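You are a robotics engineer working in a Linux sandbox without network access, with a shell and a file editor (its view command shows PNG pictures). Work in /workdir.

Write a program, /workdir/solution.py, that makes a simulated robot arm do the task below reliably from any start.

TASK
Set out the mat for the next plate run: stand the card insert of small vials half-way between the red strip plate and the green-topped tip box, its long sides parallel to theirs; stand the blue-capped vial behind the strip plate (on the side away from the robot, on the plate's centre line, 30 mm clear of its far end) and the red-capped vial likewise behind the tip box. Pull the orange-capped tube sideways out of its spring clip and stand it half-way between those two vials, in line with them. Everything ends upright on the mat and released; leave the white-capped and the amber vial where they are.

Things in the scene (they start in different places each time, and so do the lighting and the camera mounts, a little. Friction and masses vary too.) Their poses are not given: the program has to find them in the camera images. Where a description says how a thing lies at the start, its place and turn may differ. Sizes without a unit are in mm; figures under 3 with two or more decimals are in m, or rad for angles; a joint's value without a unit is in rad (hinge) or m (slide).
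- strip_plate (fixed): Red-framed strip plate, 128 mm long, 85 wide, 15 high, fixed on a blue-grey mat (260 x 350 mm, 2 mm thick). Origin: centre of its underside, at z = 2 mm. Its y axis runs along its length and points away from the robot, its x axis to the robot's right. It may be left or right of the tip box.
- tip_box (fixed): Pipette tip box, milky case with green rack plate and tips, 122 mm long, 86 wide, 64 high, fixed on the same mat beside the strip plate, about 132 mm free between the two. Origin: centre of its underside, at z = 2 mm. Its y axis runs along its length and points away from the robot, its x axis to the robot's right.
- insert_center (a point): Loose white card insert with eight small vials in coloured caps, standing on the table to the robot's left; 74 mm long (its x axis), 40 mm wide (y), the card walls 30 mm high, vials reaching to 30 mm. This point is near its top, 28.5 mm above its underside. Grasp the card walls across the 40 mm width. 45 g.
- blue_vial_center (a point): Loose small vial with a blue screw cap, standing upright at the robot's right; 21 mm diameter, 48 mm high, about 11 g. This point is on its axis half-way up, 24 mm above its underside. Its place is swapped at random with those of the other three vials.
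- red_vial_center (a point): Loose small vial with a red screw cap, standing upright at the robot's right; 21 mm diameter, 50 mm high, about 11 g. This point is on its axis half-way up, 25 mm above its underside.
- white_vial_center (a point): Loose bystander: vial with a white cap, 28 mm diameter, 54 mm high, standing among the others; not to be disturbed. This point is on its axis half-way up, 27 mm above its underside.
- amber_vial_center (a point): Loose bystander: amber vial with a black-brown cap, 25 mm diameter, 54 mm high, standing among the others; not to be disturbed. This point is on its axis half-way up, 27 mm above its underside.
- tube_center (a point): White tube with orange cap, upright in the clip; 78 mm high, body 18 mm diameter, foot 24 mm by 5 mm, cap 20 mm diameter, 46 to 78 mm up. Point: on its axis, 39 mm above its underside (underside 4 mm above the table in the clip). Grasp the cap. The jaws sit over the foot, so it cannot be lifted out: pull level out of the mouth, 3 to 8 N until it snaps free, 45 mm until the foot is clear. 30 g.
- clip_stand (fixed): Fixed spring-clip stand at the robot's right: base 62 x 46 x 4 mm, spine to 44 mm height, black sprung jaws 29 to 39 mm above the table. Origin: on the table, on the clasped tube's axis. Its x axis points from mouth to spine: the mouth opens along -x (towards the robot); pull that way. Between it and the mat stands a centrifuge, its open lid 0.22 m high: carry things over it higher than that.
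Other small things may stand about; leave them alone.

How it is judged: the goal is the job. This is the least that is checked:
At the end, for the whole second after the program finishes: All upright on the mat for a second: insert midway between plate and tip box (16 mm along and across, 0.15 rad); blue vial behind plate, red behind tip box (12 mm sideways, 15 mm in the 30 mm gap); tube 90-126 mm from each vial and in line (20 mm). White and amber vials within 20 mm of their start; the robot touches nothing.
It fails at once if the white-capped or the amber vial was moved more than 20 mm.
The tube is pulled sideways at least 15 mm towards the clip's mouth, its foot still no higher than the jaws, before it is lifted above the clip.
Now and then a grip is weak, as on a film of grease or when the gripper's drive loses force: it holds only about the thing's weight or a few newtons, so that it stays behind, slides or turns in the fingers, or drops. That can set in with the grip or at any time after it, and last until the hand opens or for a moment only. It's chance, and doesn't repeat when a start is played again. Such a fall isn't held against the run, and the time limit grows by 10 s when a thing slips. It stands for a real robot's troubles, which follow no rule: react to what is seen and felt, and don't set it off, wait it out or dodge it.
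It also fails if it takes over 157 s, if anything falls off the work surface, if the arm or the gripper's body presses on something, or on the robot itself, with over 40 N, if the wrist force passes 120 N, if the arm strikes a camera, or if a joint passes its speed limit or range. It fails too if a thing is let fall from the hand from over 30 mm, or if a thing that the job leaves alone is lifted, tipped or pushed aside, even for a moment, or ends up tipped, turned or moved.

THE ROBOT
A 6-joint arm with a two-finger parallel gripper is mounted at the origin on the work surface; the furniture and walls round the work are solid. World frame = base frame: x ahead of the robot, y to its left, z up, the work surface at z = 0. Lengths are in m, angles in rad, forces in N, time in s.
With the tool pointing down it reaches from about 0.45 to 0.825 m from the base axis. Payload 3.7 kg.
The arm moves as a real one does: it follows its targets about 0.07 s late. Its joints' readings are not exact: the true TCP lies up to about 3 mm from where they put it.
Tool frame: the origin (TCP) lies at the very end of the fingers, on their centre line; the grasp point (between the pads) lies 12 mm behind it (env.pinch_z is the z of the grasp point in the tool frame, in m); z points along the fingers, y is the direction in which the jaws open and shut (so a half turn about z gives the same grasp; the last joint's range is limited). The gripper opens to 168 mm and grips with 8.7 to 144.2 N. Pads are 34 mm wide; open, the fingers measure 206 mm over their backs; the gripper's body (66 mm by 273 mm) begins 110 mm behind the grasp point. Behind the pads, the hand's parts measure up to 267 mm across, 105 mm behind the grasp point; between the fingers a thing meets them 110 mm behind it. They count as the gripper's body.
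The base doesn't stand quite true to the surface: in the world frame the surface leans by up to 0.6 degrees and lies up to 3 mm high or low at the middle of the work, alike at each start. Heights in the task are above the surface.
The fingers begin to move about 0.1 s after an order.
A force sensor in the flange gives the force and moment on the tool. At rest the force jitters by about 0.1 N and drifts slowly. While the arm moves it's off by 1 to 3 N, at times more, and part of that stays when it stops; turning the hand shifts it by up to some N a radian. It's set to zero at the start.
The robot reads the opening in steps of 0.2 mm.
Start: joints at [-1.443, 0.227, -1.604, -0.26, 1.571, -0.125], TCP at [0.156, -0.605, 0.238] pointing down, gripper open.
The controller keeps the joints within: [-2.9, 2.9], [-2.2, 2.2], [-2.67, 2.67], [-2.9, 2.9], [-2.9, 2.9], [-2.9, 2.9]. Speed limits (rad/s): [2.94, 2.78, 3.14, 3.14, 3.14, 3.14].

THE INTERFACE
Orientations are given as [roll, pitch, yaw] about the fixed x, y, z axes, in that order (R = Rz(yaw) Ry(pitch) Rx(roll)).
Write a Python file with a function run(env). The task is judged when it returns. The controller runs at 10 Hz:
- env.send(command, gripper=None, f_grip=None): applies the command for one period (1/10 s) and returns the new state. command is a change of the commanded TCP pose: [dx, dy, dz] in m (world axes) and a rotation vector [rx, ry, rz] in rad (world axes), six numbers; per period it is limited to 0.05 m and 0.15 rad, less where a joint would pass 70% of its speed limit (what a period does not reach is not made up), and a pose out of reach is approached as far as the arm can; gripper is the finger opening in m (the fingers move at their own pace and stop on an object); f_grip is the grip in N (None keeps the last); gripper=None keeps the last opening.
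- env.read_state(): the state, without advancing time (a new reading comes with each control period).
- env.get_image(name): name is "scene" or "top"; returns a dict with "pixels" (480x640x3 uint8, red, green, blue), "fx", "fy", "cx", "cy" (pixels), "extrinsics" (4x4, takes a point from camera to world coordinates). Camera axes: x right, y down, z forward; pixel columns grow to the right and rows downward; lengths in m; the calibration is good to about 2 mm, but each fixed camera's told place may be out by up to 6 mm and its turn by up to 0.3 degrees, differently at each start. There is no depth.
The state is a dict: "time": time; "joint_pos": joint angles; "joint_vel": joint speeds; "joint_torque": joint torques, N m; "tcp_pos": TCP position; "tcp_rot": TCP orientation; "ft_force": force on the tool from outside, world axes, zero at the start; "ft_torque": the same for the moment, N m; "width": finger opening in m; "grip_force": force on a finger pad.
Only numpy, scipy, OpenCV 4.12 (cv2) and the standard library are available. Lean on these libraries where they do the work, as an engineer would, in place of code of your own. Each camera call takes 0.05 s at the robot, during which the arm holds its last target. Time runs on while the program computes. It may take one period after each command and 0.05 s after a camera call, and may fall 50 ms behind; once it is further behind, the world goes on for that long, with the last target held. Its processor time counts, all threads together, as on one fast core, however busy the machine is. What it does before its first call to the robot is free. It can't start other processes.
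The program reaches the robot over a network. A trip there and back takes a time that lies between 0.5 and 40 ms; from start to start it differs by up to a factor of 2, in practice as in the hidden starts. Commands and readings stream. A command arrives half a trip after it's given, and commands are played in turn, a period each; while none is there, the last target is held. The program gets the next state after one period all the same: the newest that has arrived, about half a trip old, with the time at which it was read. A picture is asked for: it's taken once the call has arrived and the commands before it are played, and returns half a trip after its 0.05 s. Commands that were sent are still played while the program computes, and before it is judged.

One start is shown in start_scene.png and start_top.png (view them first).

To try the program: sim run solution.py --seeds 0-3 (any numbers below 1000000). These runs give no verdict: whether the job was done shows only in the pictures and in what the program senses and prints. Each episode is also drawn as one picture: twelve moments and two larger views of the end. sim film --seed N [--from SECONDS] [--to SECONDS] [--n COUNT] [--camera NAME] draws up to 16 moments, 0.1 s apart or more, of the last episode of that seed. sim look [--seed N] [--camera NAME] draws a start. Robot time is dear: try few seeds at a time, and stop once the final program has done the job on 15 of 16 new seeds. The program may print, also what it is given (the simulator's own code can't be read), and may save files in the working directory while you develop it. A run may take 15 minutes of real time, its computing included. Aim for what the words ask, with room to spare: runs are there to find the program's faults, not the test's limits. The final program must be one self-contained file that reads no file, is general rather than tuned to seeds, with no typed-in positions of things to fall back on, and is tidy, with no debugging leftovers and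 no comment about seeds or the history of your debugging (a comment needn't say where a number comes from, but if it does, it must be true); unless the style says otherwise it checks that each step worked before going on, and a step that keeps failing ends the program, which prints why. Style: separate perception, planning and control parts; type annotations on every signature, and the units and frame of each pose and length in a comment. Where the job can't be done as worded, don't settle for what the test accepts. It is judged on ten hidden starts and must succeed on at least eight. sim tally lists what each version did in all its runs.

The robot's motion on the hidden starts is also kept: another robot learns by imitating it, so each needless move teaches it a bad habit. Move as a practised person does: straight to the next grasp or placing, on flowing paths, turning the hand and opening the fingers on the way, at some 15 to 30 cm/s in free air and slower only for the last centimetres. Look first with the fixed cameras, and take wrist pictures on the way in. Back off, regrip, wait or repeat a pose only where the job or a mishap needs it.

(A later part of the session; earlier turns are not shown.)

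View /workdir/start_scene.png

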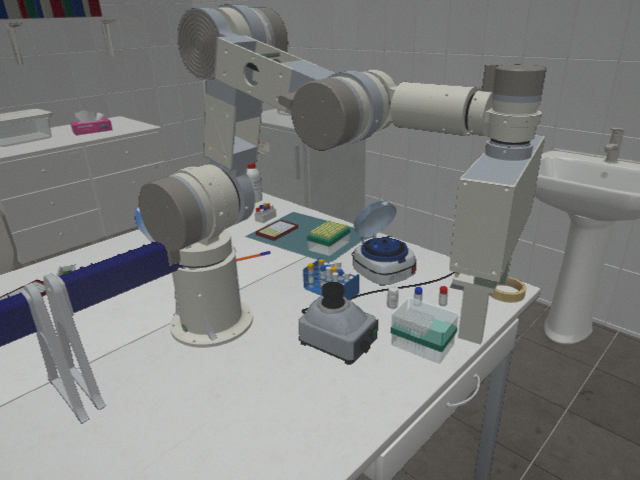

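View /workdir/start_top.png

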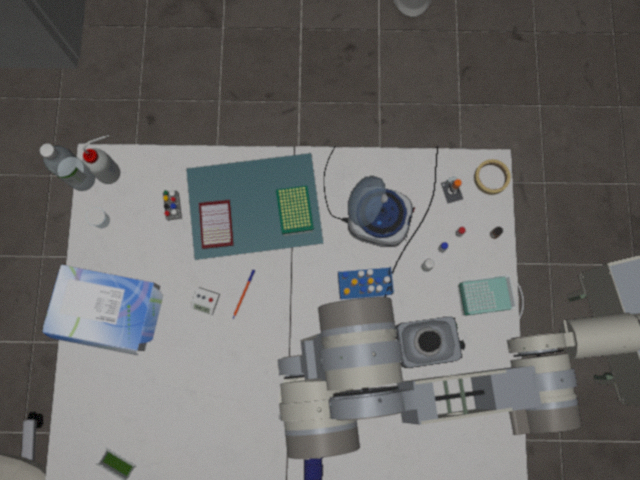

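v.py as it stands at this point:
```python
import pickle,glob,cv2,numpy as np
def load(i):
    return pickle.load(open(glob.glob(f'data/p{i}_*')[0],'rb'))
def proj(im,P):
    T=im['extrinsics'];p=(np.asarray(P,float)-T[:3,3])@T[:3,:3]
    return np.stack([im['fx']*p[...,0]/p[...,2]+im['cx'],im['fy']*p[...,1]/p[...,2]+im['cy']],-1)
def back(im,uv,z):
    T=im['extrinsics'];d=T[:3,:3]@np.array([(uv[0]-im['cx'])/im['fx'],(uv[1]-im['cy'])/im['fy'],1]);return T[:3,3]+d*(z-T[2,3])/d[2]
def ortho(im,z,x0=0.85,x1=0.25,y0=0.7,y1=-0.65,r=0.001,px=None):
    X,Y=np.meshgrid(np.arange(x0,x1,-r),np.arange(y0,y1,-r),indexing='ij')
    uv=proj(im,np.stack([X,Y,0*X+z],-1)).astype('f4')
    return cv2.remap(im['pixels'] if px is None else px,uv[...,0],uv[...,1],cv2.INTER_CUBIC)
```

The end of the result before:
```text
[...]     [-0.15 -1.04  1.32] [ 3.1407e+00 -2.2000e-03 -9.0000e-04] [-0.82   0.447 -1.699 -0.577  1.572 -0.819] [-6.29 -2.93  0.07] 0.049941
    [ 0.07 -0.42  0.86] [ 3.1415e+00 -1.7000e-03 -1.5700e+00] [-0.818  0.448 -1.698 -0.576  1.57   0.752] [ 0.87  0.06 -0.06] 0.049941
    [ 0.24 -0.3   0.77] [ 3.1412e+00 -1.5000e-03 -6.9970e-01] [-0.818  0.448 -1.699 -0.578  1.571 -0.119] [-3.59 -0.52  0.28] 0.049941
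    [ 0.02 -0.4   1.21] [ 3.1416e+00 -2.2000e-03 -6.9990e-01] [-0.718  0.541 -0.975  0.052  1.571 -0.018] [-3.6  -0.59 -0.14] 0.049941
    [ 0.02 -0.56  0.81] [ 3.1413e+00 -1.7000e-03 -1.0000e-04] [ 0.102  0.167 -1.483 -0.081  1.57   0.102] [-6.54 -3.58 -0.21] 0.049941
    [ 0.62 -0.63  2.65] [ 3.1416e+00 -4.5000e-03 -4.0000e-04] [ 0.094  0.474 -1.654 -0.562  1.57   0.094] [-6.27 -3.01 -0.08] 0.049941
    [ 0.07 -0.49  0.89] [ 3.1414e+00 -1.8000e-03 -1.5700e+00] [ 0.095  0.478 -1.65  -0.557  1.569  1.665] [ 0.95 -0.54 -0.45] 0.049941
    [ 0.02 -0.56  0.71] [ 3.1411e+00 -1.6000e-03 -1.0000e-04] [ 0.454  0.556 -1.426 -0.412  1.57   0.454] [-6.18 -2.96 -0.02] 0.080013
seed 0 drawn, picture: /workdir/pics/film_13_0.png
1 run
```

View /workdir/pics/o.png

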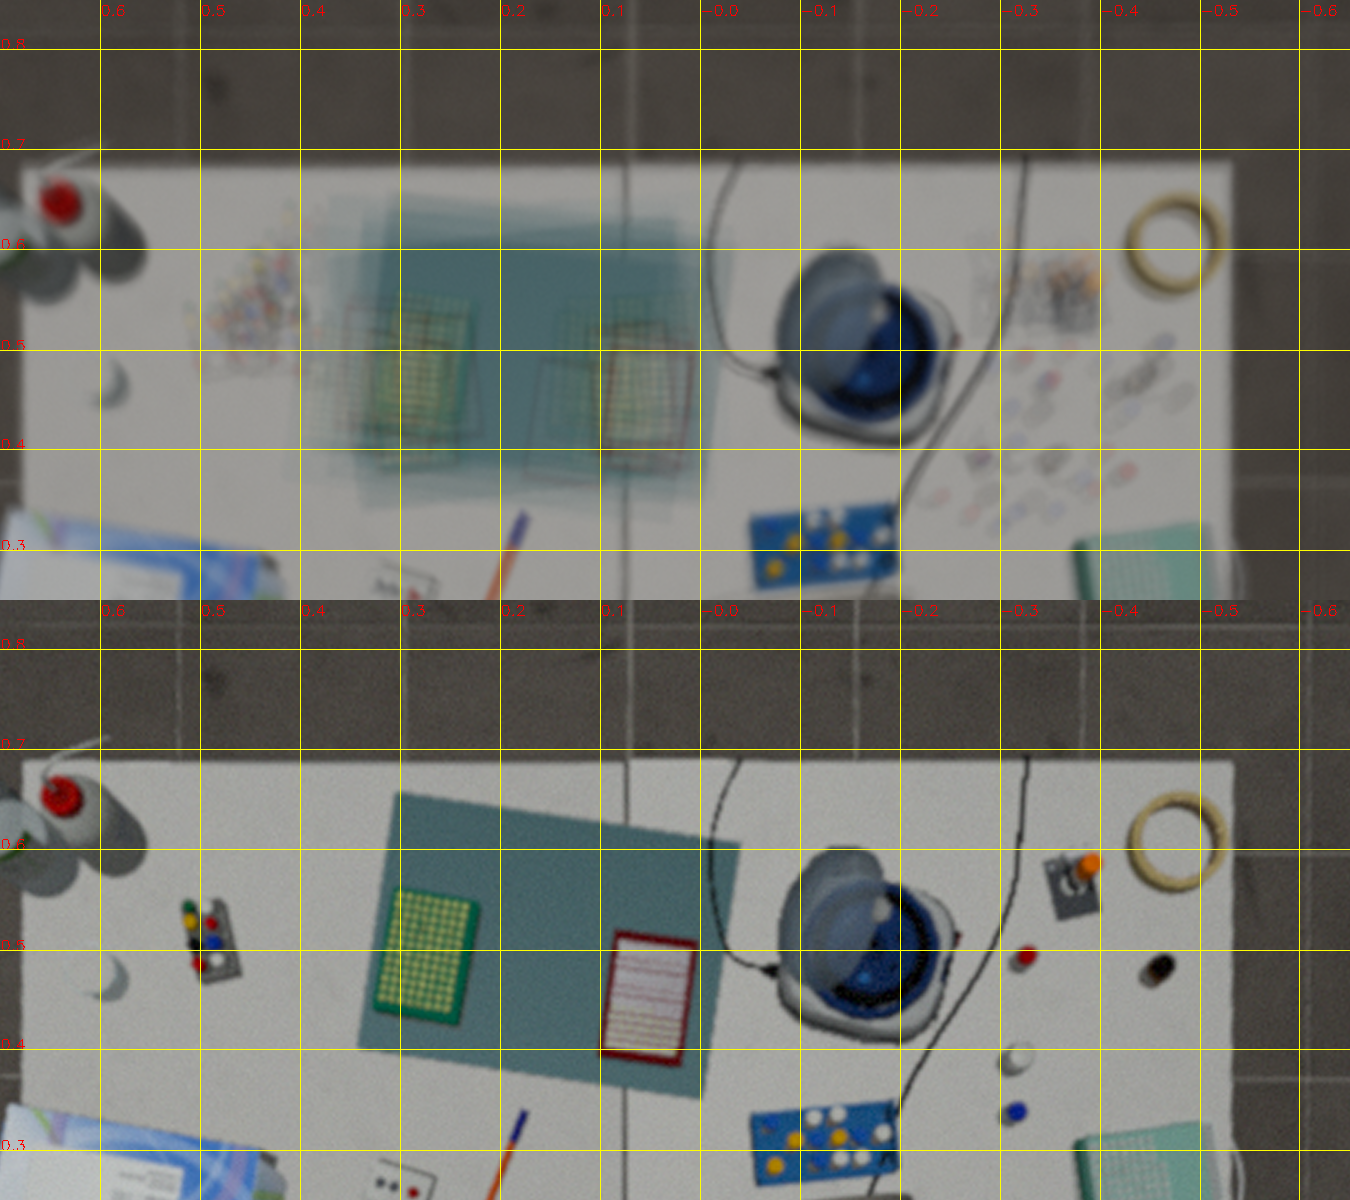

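```bash
cd /workdir; python3 -c "
from v import *
from scipy.spatial.transform import Rotation as Ro
out,log=pickle.load(open(glob.glob('data/h*')[0],'rb'))
for n in ('top','scene'):
  A=[]
  for o in out+out[:1]:
    im=o[n];s=o['s'];R=Ro.from_euler('xyz',s['tcp_rot']).as_matrix()
    c=proj(im,s['tcp_pos']+[0,0,.12]); k=2
    M=np.array([[k,0,220-k*c[0]],[0,k,220-k*c[1]]]);a=cv2.warpAffine(im['pixels'][...,::-1],M,(440,440),flags=cv2.INTER_CUBIC)
    for sy in (-1,1):
      for sx in (-1,1):
        for P in ([sx*.017,sy*s['width']/2,0],[sx*.033,sy*.1365,-.1215]):
          u=proj(im,s['tcp_pos']+R@P)*k+M[:,2];cv2.circle(a,tuple(u.round().astype(int).tolist()),1,(0,0,255),-1)
    A.append(a)
  cv2.imwrite(f'pics/h{n}.png',np.vstack([np.hstack(A[j:j+4]) for j in (0,4,8)]))
for p,s in log[:45]: print(round(s['time'],3),((s['tcp_pos']-p)*1e3).round(1),s['ft_force'].round(2),round(s['width'],4))
"
```

View /workdir/pics/htop.png

View /workdir/pics/hscene.png

```text
0.2 [-4.5 -1.3 -0.1] [-2.14 -0.13 -0.19] 0.1681
0.3 [-11.9  -3.5  -0.3] [-3.52 -1.    0.12] 0.1681
0.4 [-16.3  -4.7  -0.3] [-2.73 -0.52 -0.02] 0.1681
0.5 [-18.4  -5.6   0.8] [-1.7  -0.28  0.4 ] 0.1681
0.6 [-19.2  -5.9   1.5] [-2.11 -0.37  0.11] 0.1681
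0.7 [-18.6  -5.6   1.5] [-2.09  0.   -0.08] 0.1681
0.8 [-16.5  -4.8   1.3] [-1.51  0.5  -0.45] 0.1681
0.9 [-12.7  -3.4   1.1] [-1.08  0.08 -0.34] 0.1681
1.0 [-7.5 -1.7  0.7] [-0.11  0.85 -0.68] 0.1681
1.1 [-1.2  0.1  0.4] [ 0.24  0.77 -0.31] 0.1681
1.2 [1.4 0.5 0.3] [-1.59  0.12 -0.5 ] 0.1681
1.3 [ 0.1 -0.3  0.4] [-2.25 -0.15 -0.12] 0.1681
1.4 [-0.7 -0.9  0.7] [-1.99  0.34 -0.28] 0.1681
1.5 [-0.9 -0.9  0.8] [-1.94  0.34 -0.18] 0.1681
1.6 [-0.9 -0.9  0.7] [-1.91  0.55 -0.43] 0.1681
1.808 [-4.4 -4.3  3. ] [-3.03 -0.66  0.31] 0.1681
1.908 [-10.   -9.8   6.3] [-3.88 -2.36  1.31] 0.1681
2.008 [-13.1 -12.2   7.7] [-3.26 -1.53  0.68] 0.1681
2.108 [-14.4 -13.2   9.3] [-3.12 -0.33  0.45] 0.1681
2.208 [-14.9 -13.8  10.7] [-4.57 -0.45  0.53] 0.1681
2.308 [-14.5 -13.3  10.6] [-2.88  0.51  0.85] 0.1681
2.408 [-13.  -11.6   9.5] [-2.28  0.09 -0.63] 0.1681
2.508 [-10.2  -8.8   7.6] [-3.3  -0.16 -1.16] 0.1681
2.608 [-6.3 -4.8  4.9] [-2.19  0.72 -1.17] 0.1681
2.708 [-1.4 -0.5  1.7] [-1.99  1.39 -1.57] 0.1681
2.808 [0.7 1.  0.1] [-3.49 -0.32 -0.78] 0.1681
2.908 [-0.1 -0.2  0.5] [-3.42 -0.72 -0.19] 0.1681
3.008 [-0.7 -1.1  0.9] [-3.52 -0.4   0.05] 0.1681
3.108 [-0.8 -1.2  0.9] [-3.06  0.25 -0.2 ] 0.1681
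3.208 [-0.7 -1.2  1. ] [-3.17 -0.06 -0.45] 0.1681
3.408 [-0.4 -1.6  3. ] [-4.01 -0.2  -0.16] 0.1681
3.508 [ 0.4 -2.4  6.9] [-3.39 -0.1   0.6 ] 0.1584
3.608 [ 0.4 -2.4  8.3] [-4.35 -0.58 -0.56] 0.1436
3.708 [ 0.2 -2.2  8.4] [-4.68 -1.7   0.2 ] 0.128
3.808 [ 0.  -2.1  7.9] [-4.94 -1.92 -0.48] 0.1124
3.908 [-0.1 -1.9  6.9] [-5.13 -1.85 -0.66] 0.0968
4.008 [-0.2 -1.8  5.2] [-5.91 -1.96 -0.57] 0.0813
4.108 [-0.4 -1.6  2.8] [-5.9  -2.91 -0.54] 0.0655
4.208 [-0.3 -1.6  1.6] [-6.1  -2.89 -0.4 ] 0.0526
4.308 [-0.2 -1.6  1.7] [-5.95 -2.92 -0.25] 0.0503
4.408 [-0.2 -1.4  1.5] [-6.   -2.75  0.07] 0.0501
4.508 [-0.3 -1.3  1.4] [-6.08 -3.17 -0.11] 0.0499
4.608 [-0.1 -1.   1.3] [-6.29 -2.93  0.07] 0.0499
4.808 [ 0.1 -0.7  1.2] [-6.39 -3.24 -0.04] 0.0499
4.908 [ 0.1 -0.6  1.2] [-5.83 -3.01 -0.1 ] 0.0499
```

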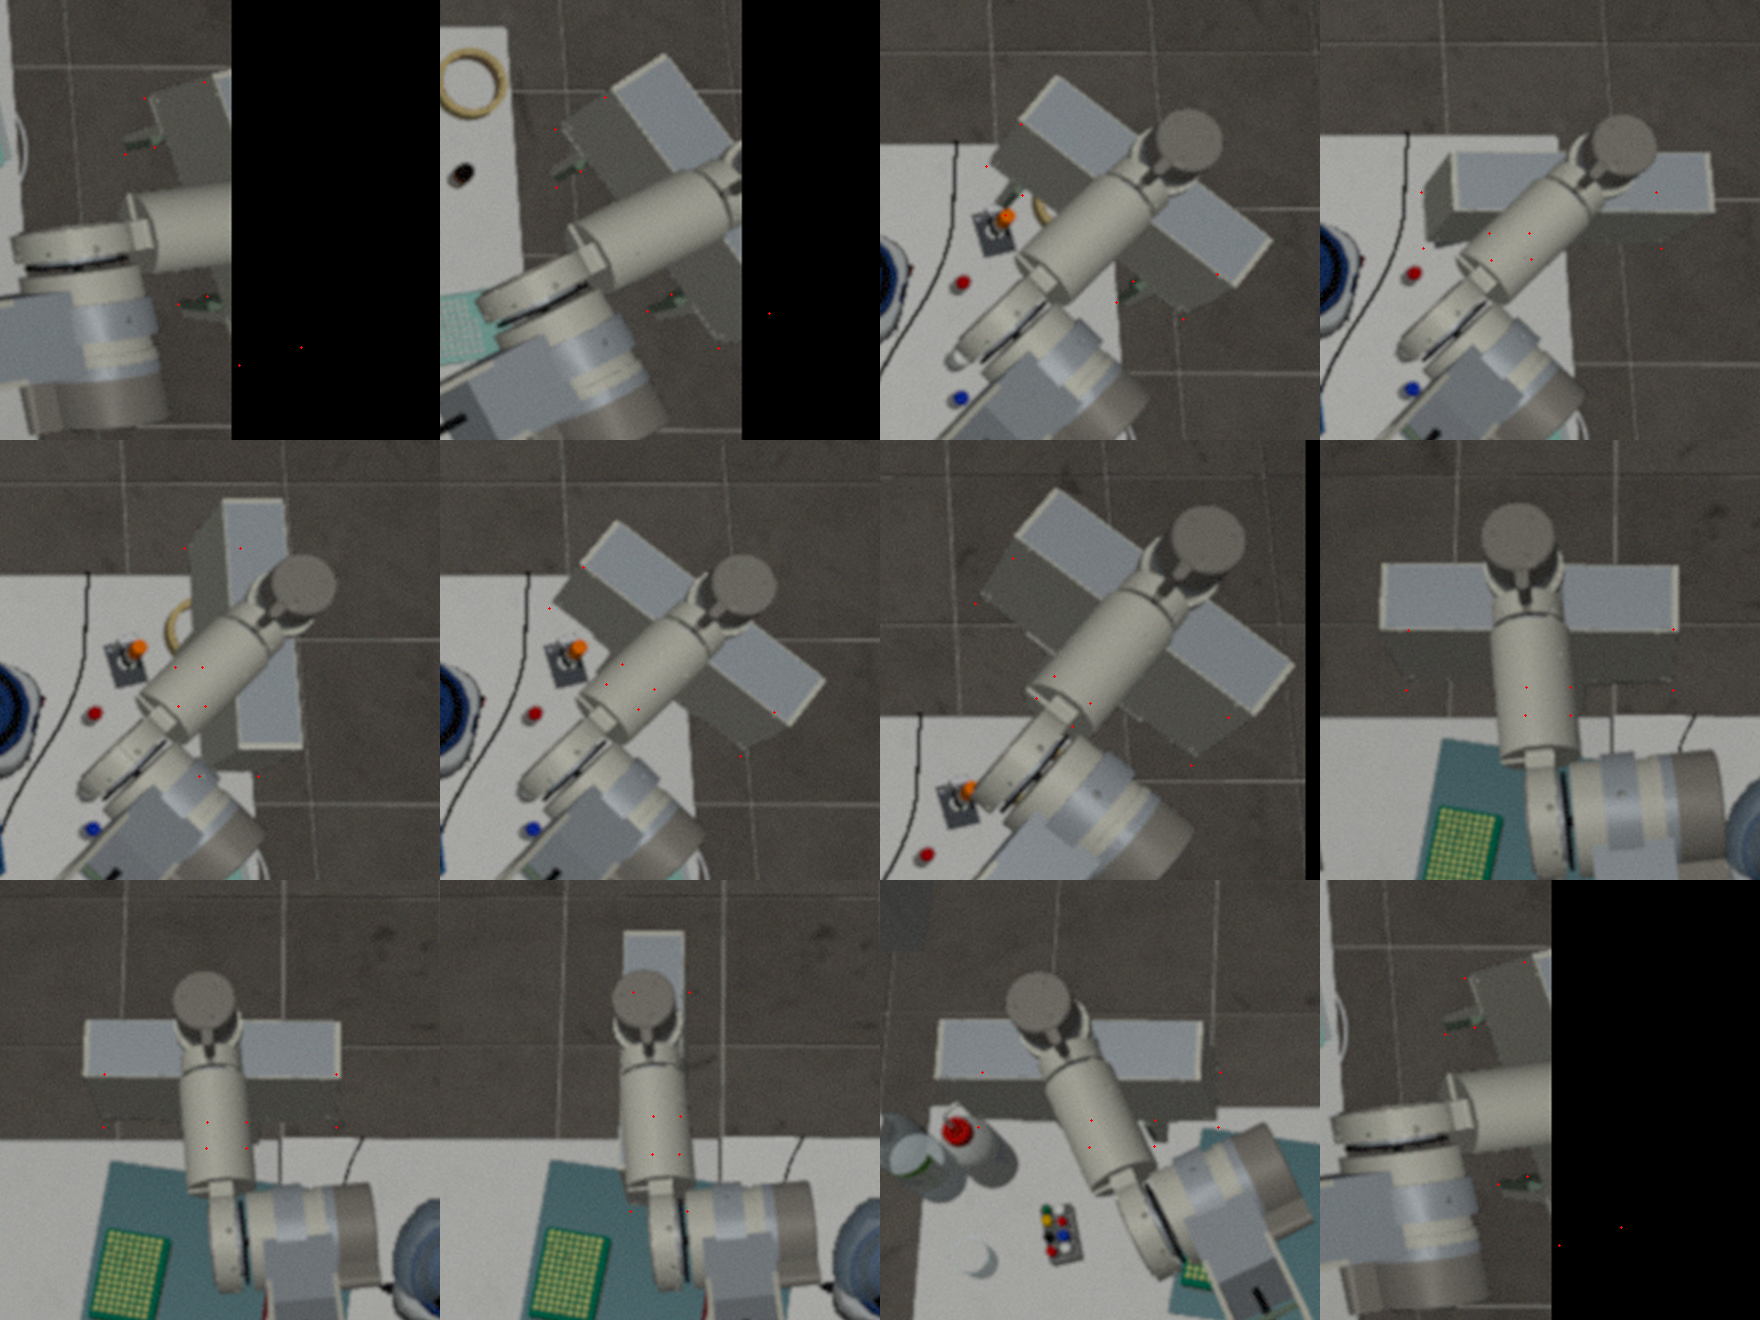

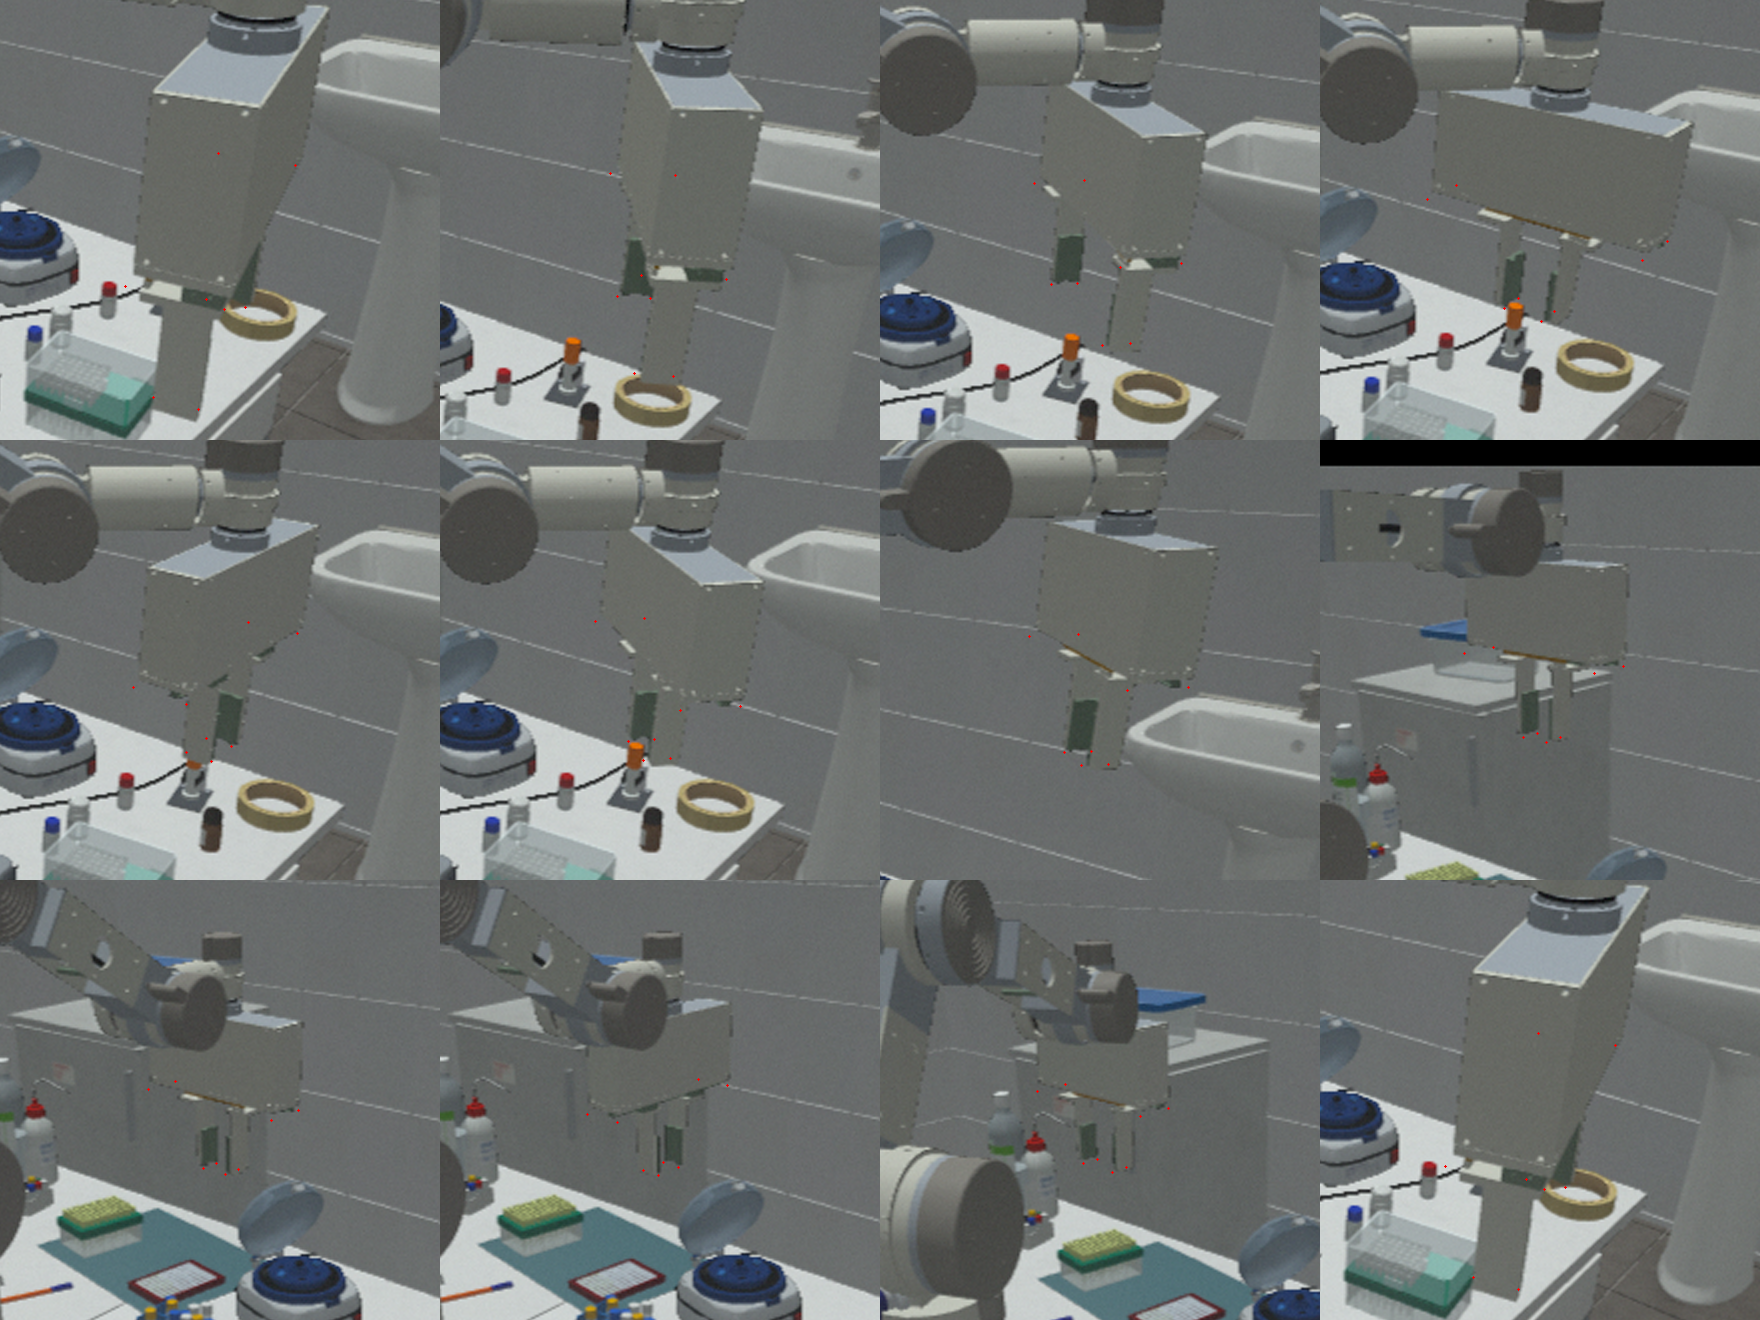

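```bash
cd /workdir; python3 -c "
from v import *
from scipy.spatial.transform import Rotation as Ro
A=[];B=[];C=[]
for i in range(12):
    d=load(i);im=d['top'][0];px=np.mean([x['pixels'] for x in d['top']],0).astype('f4')
    o=ortho(im,0.03,.66,.44,.56,.34,r=.0008,px=px);A.append(o[:275,:275])
    o=ortho(im,0.004,.66,.44,-.24,-.46,r=.0008,px=px);B.append(o[:275,:275])
out,log=pickle.load(open(glob.glob('data/h*')[0],'rb'))
g=lambda A:np.vstack([np.hstack(A[:6]),np.hstack(A[6:])])
cv2.imwrite('pics/z.png',np.clip(np.vstack([g(A),g(B)])[...,::-1]*1.35,0,255))
rows=[]
for o in out[2:]:
  r=[]
  for n in ('top','scene'):
    im=o[n];s=o['s'];R=Ro.from_euler('xyz',s['tcp_rot']).as_matrix()
    X,Y=np.meshgrid(np.arange(-.06,.06,.001),np.arange(-.17,.17,.001),indexing='ij')
    for h in (.24,.26):
      uv=proj(im,s['tcp_pos']+np.stack([X,Y,0*X-h],-1)@R.T).astype('f4');a=cv2.remap(im['pixels'],uv[...,0],uv[...,1],cv2.INTER_CUBIC)[...,::-1].copy()
      cv2.rectangle(a,(34,27),(306,93),(0,0,255));r.append(a)
  rows.append(np.hstack(r))
cv2.imwrite('pics/f.png',np.vstack(rows))
"
```

View /workdir/pics/z.png

View /workdir/pics/f.png

```text
[ WARN:0@2.312] global loadsave.cpp:1063 imwrite_ Unsupported depth image for selected encoder is fallbacked to CV_8U.
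```

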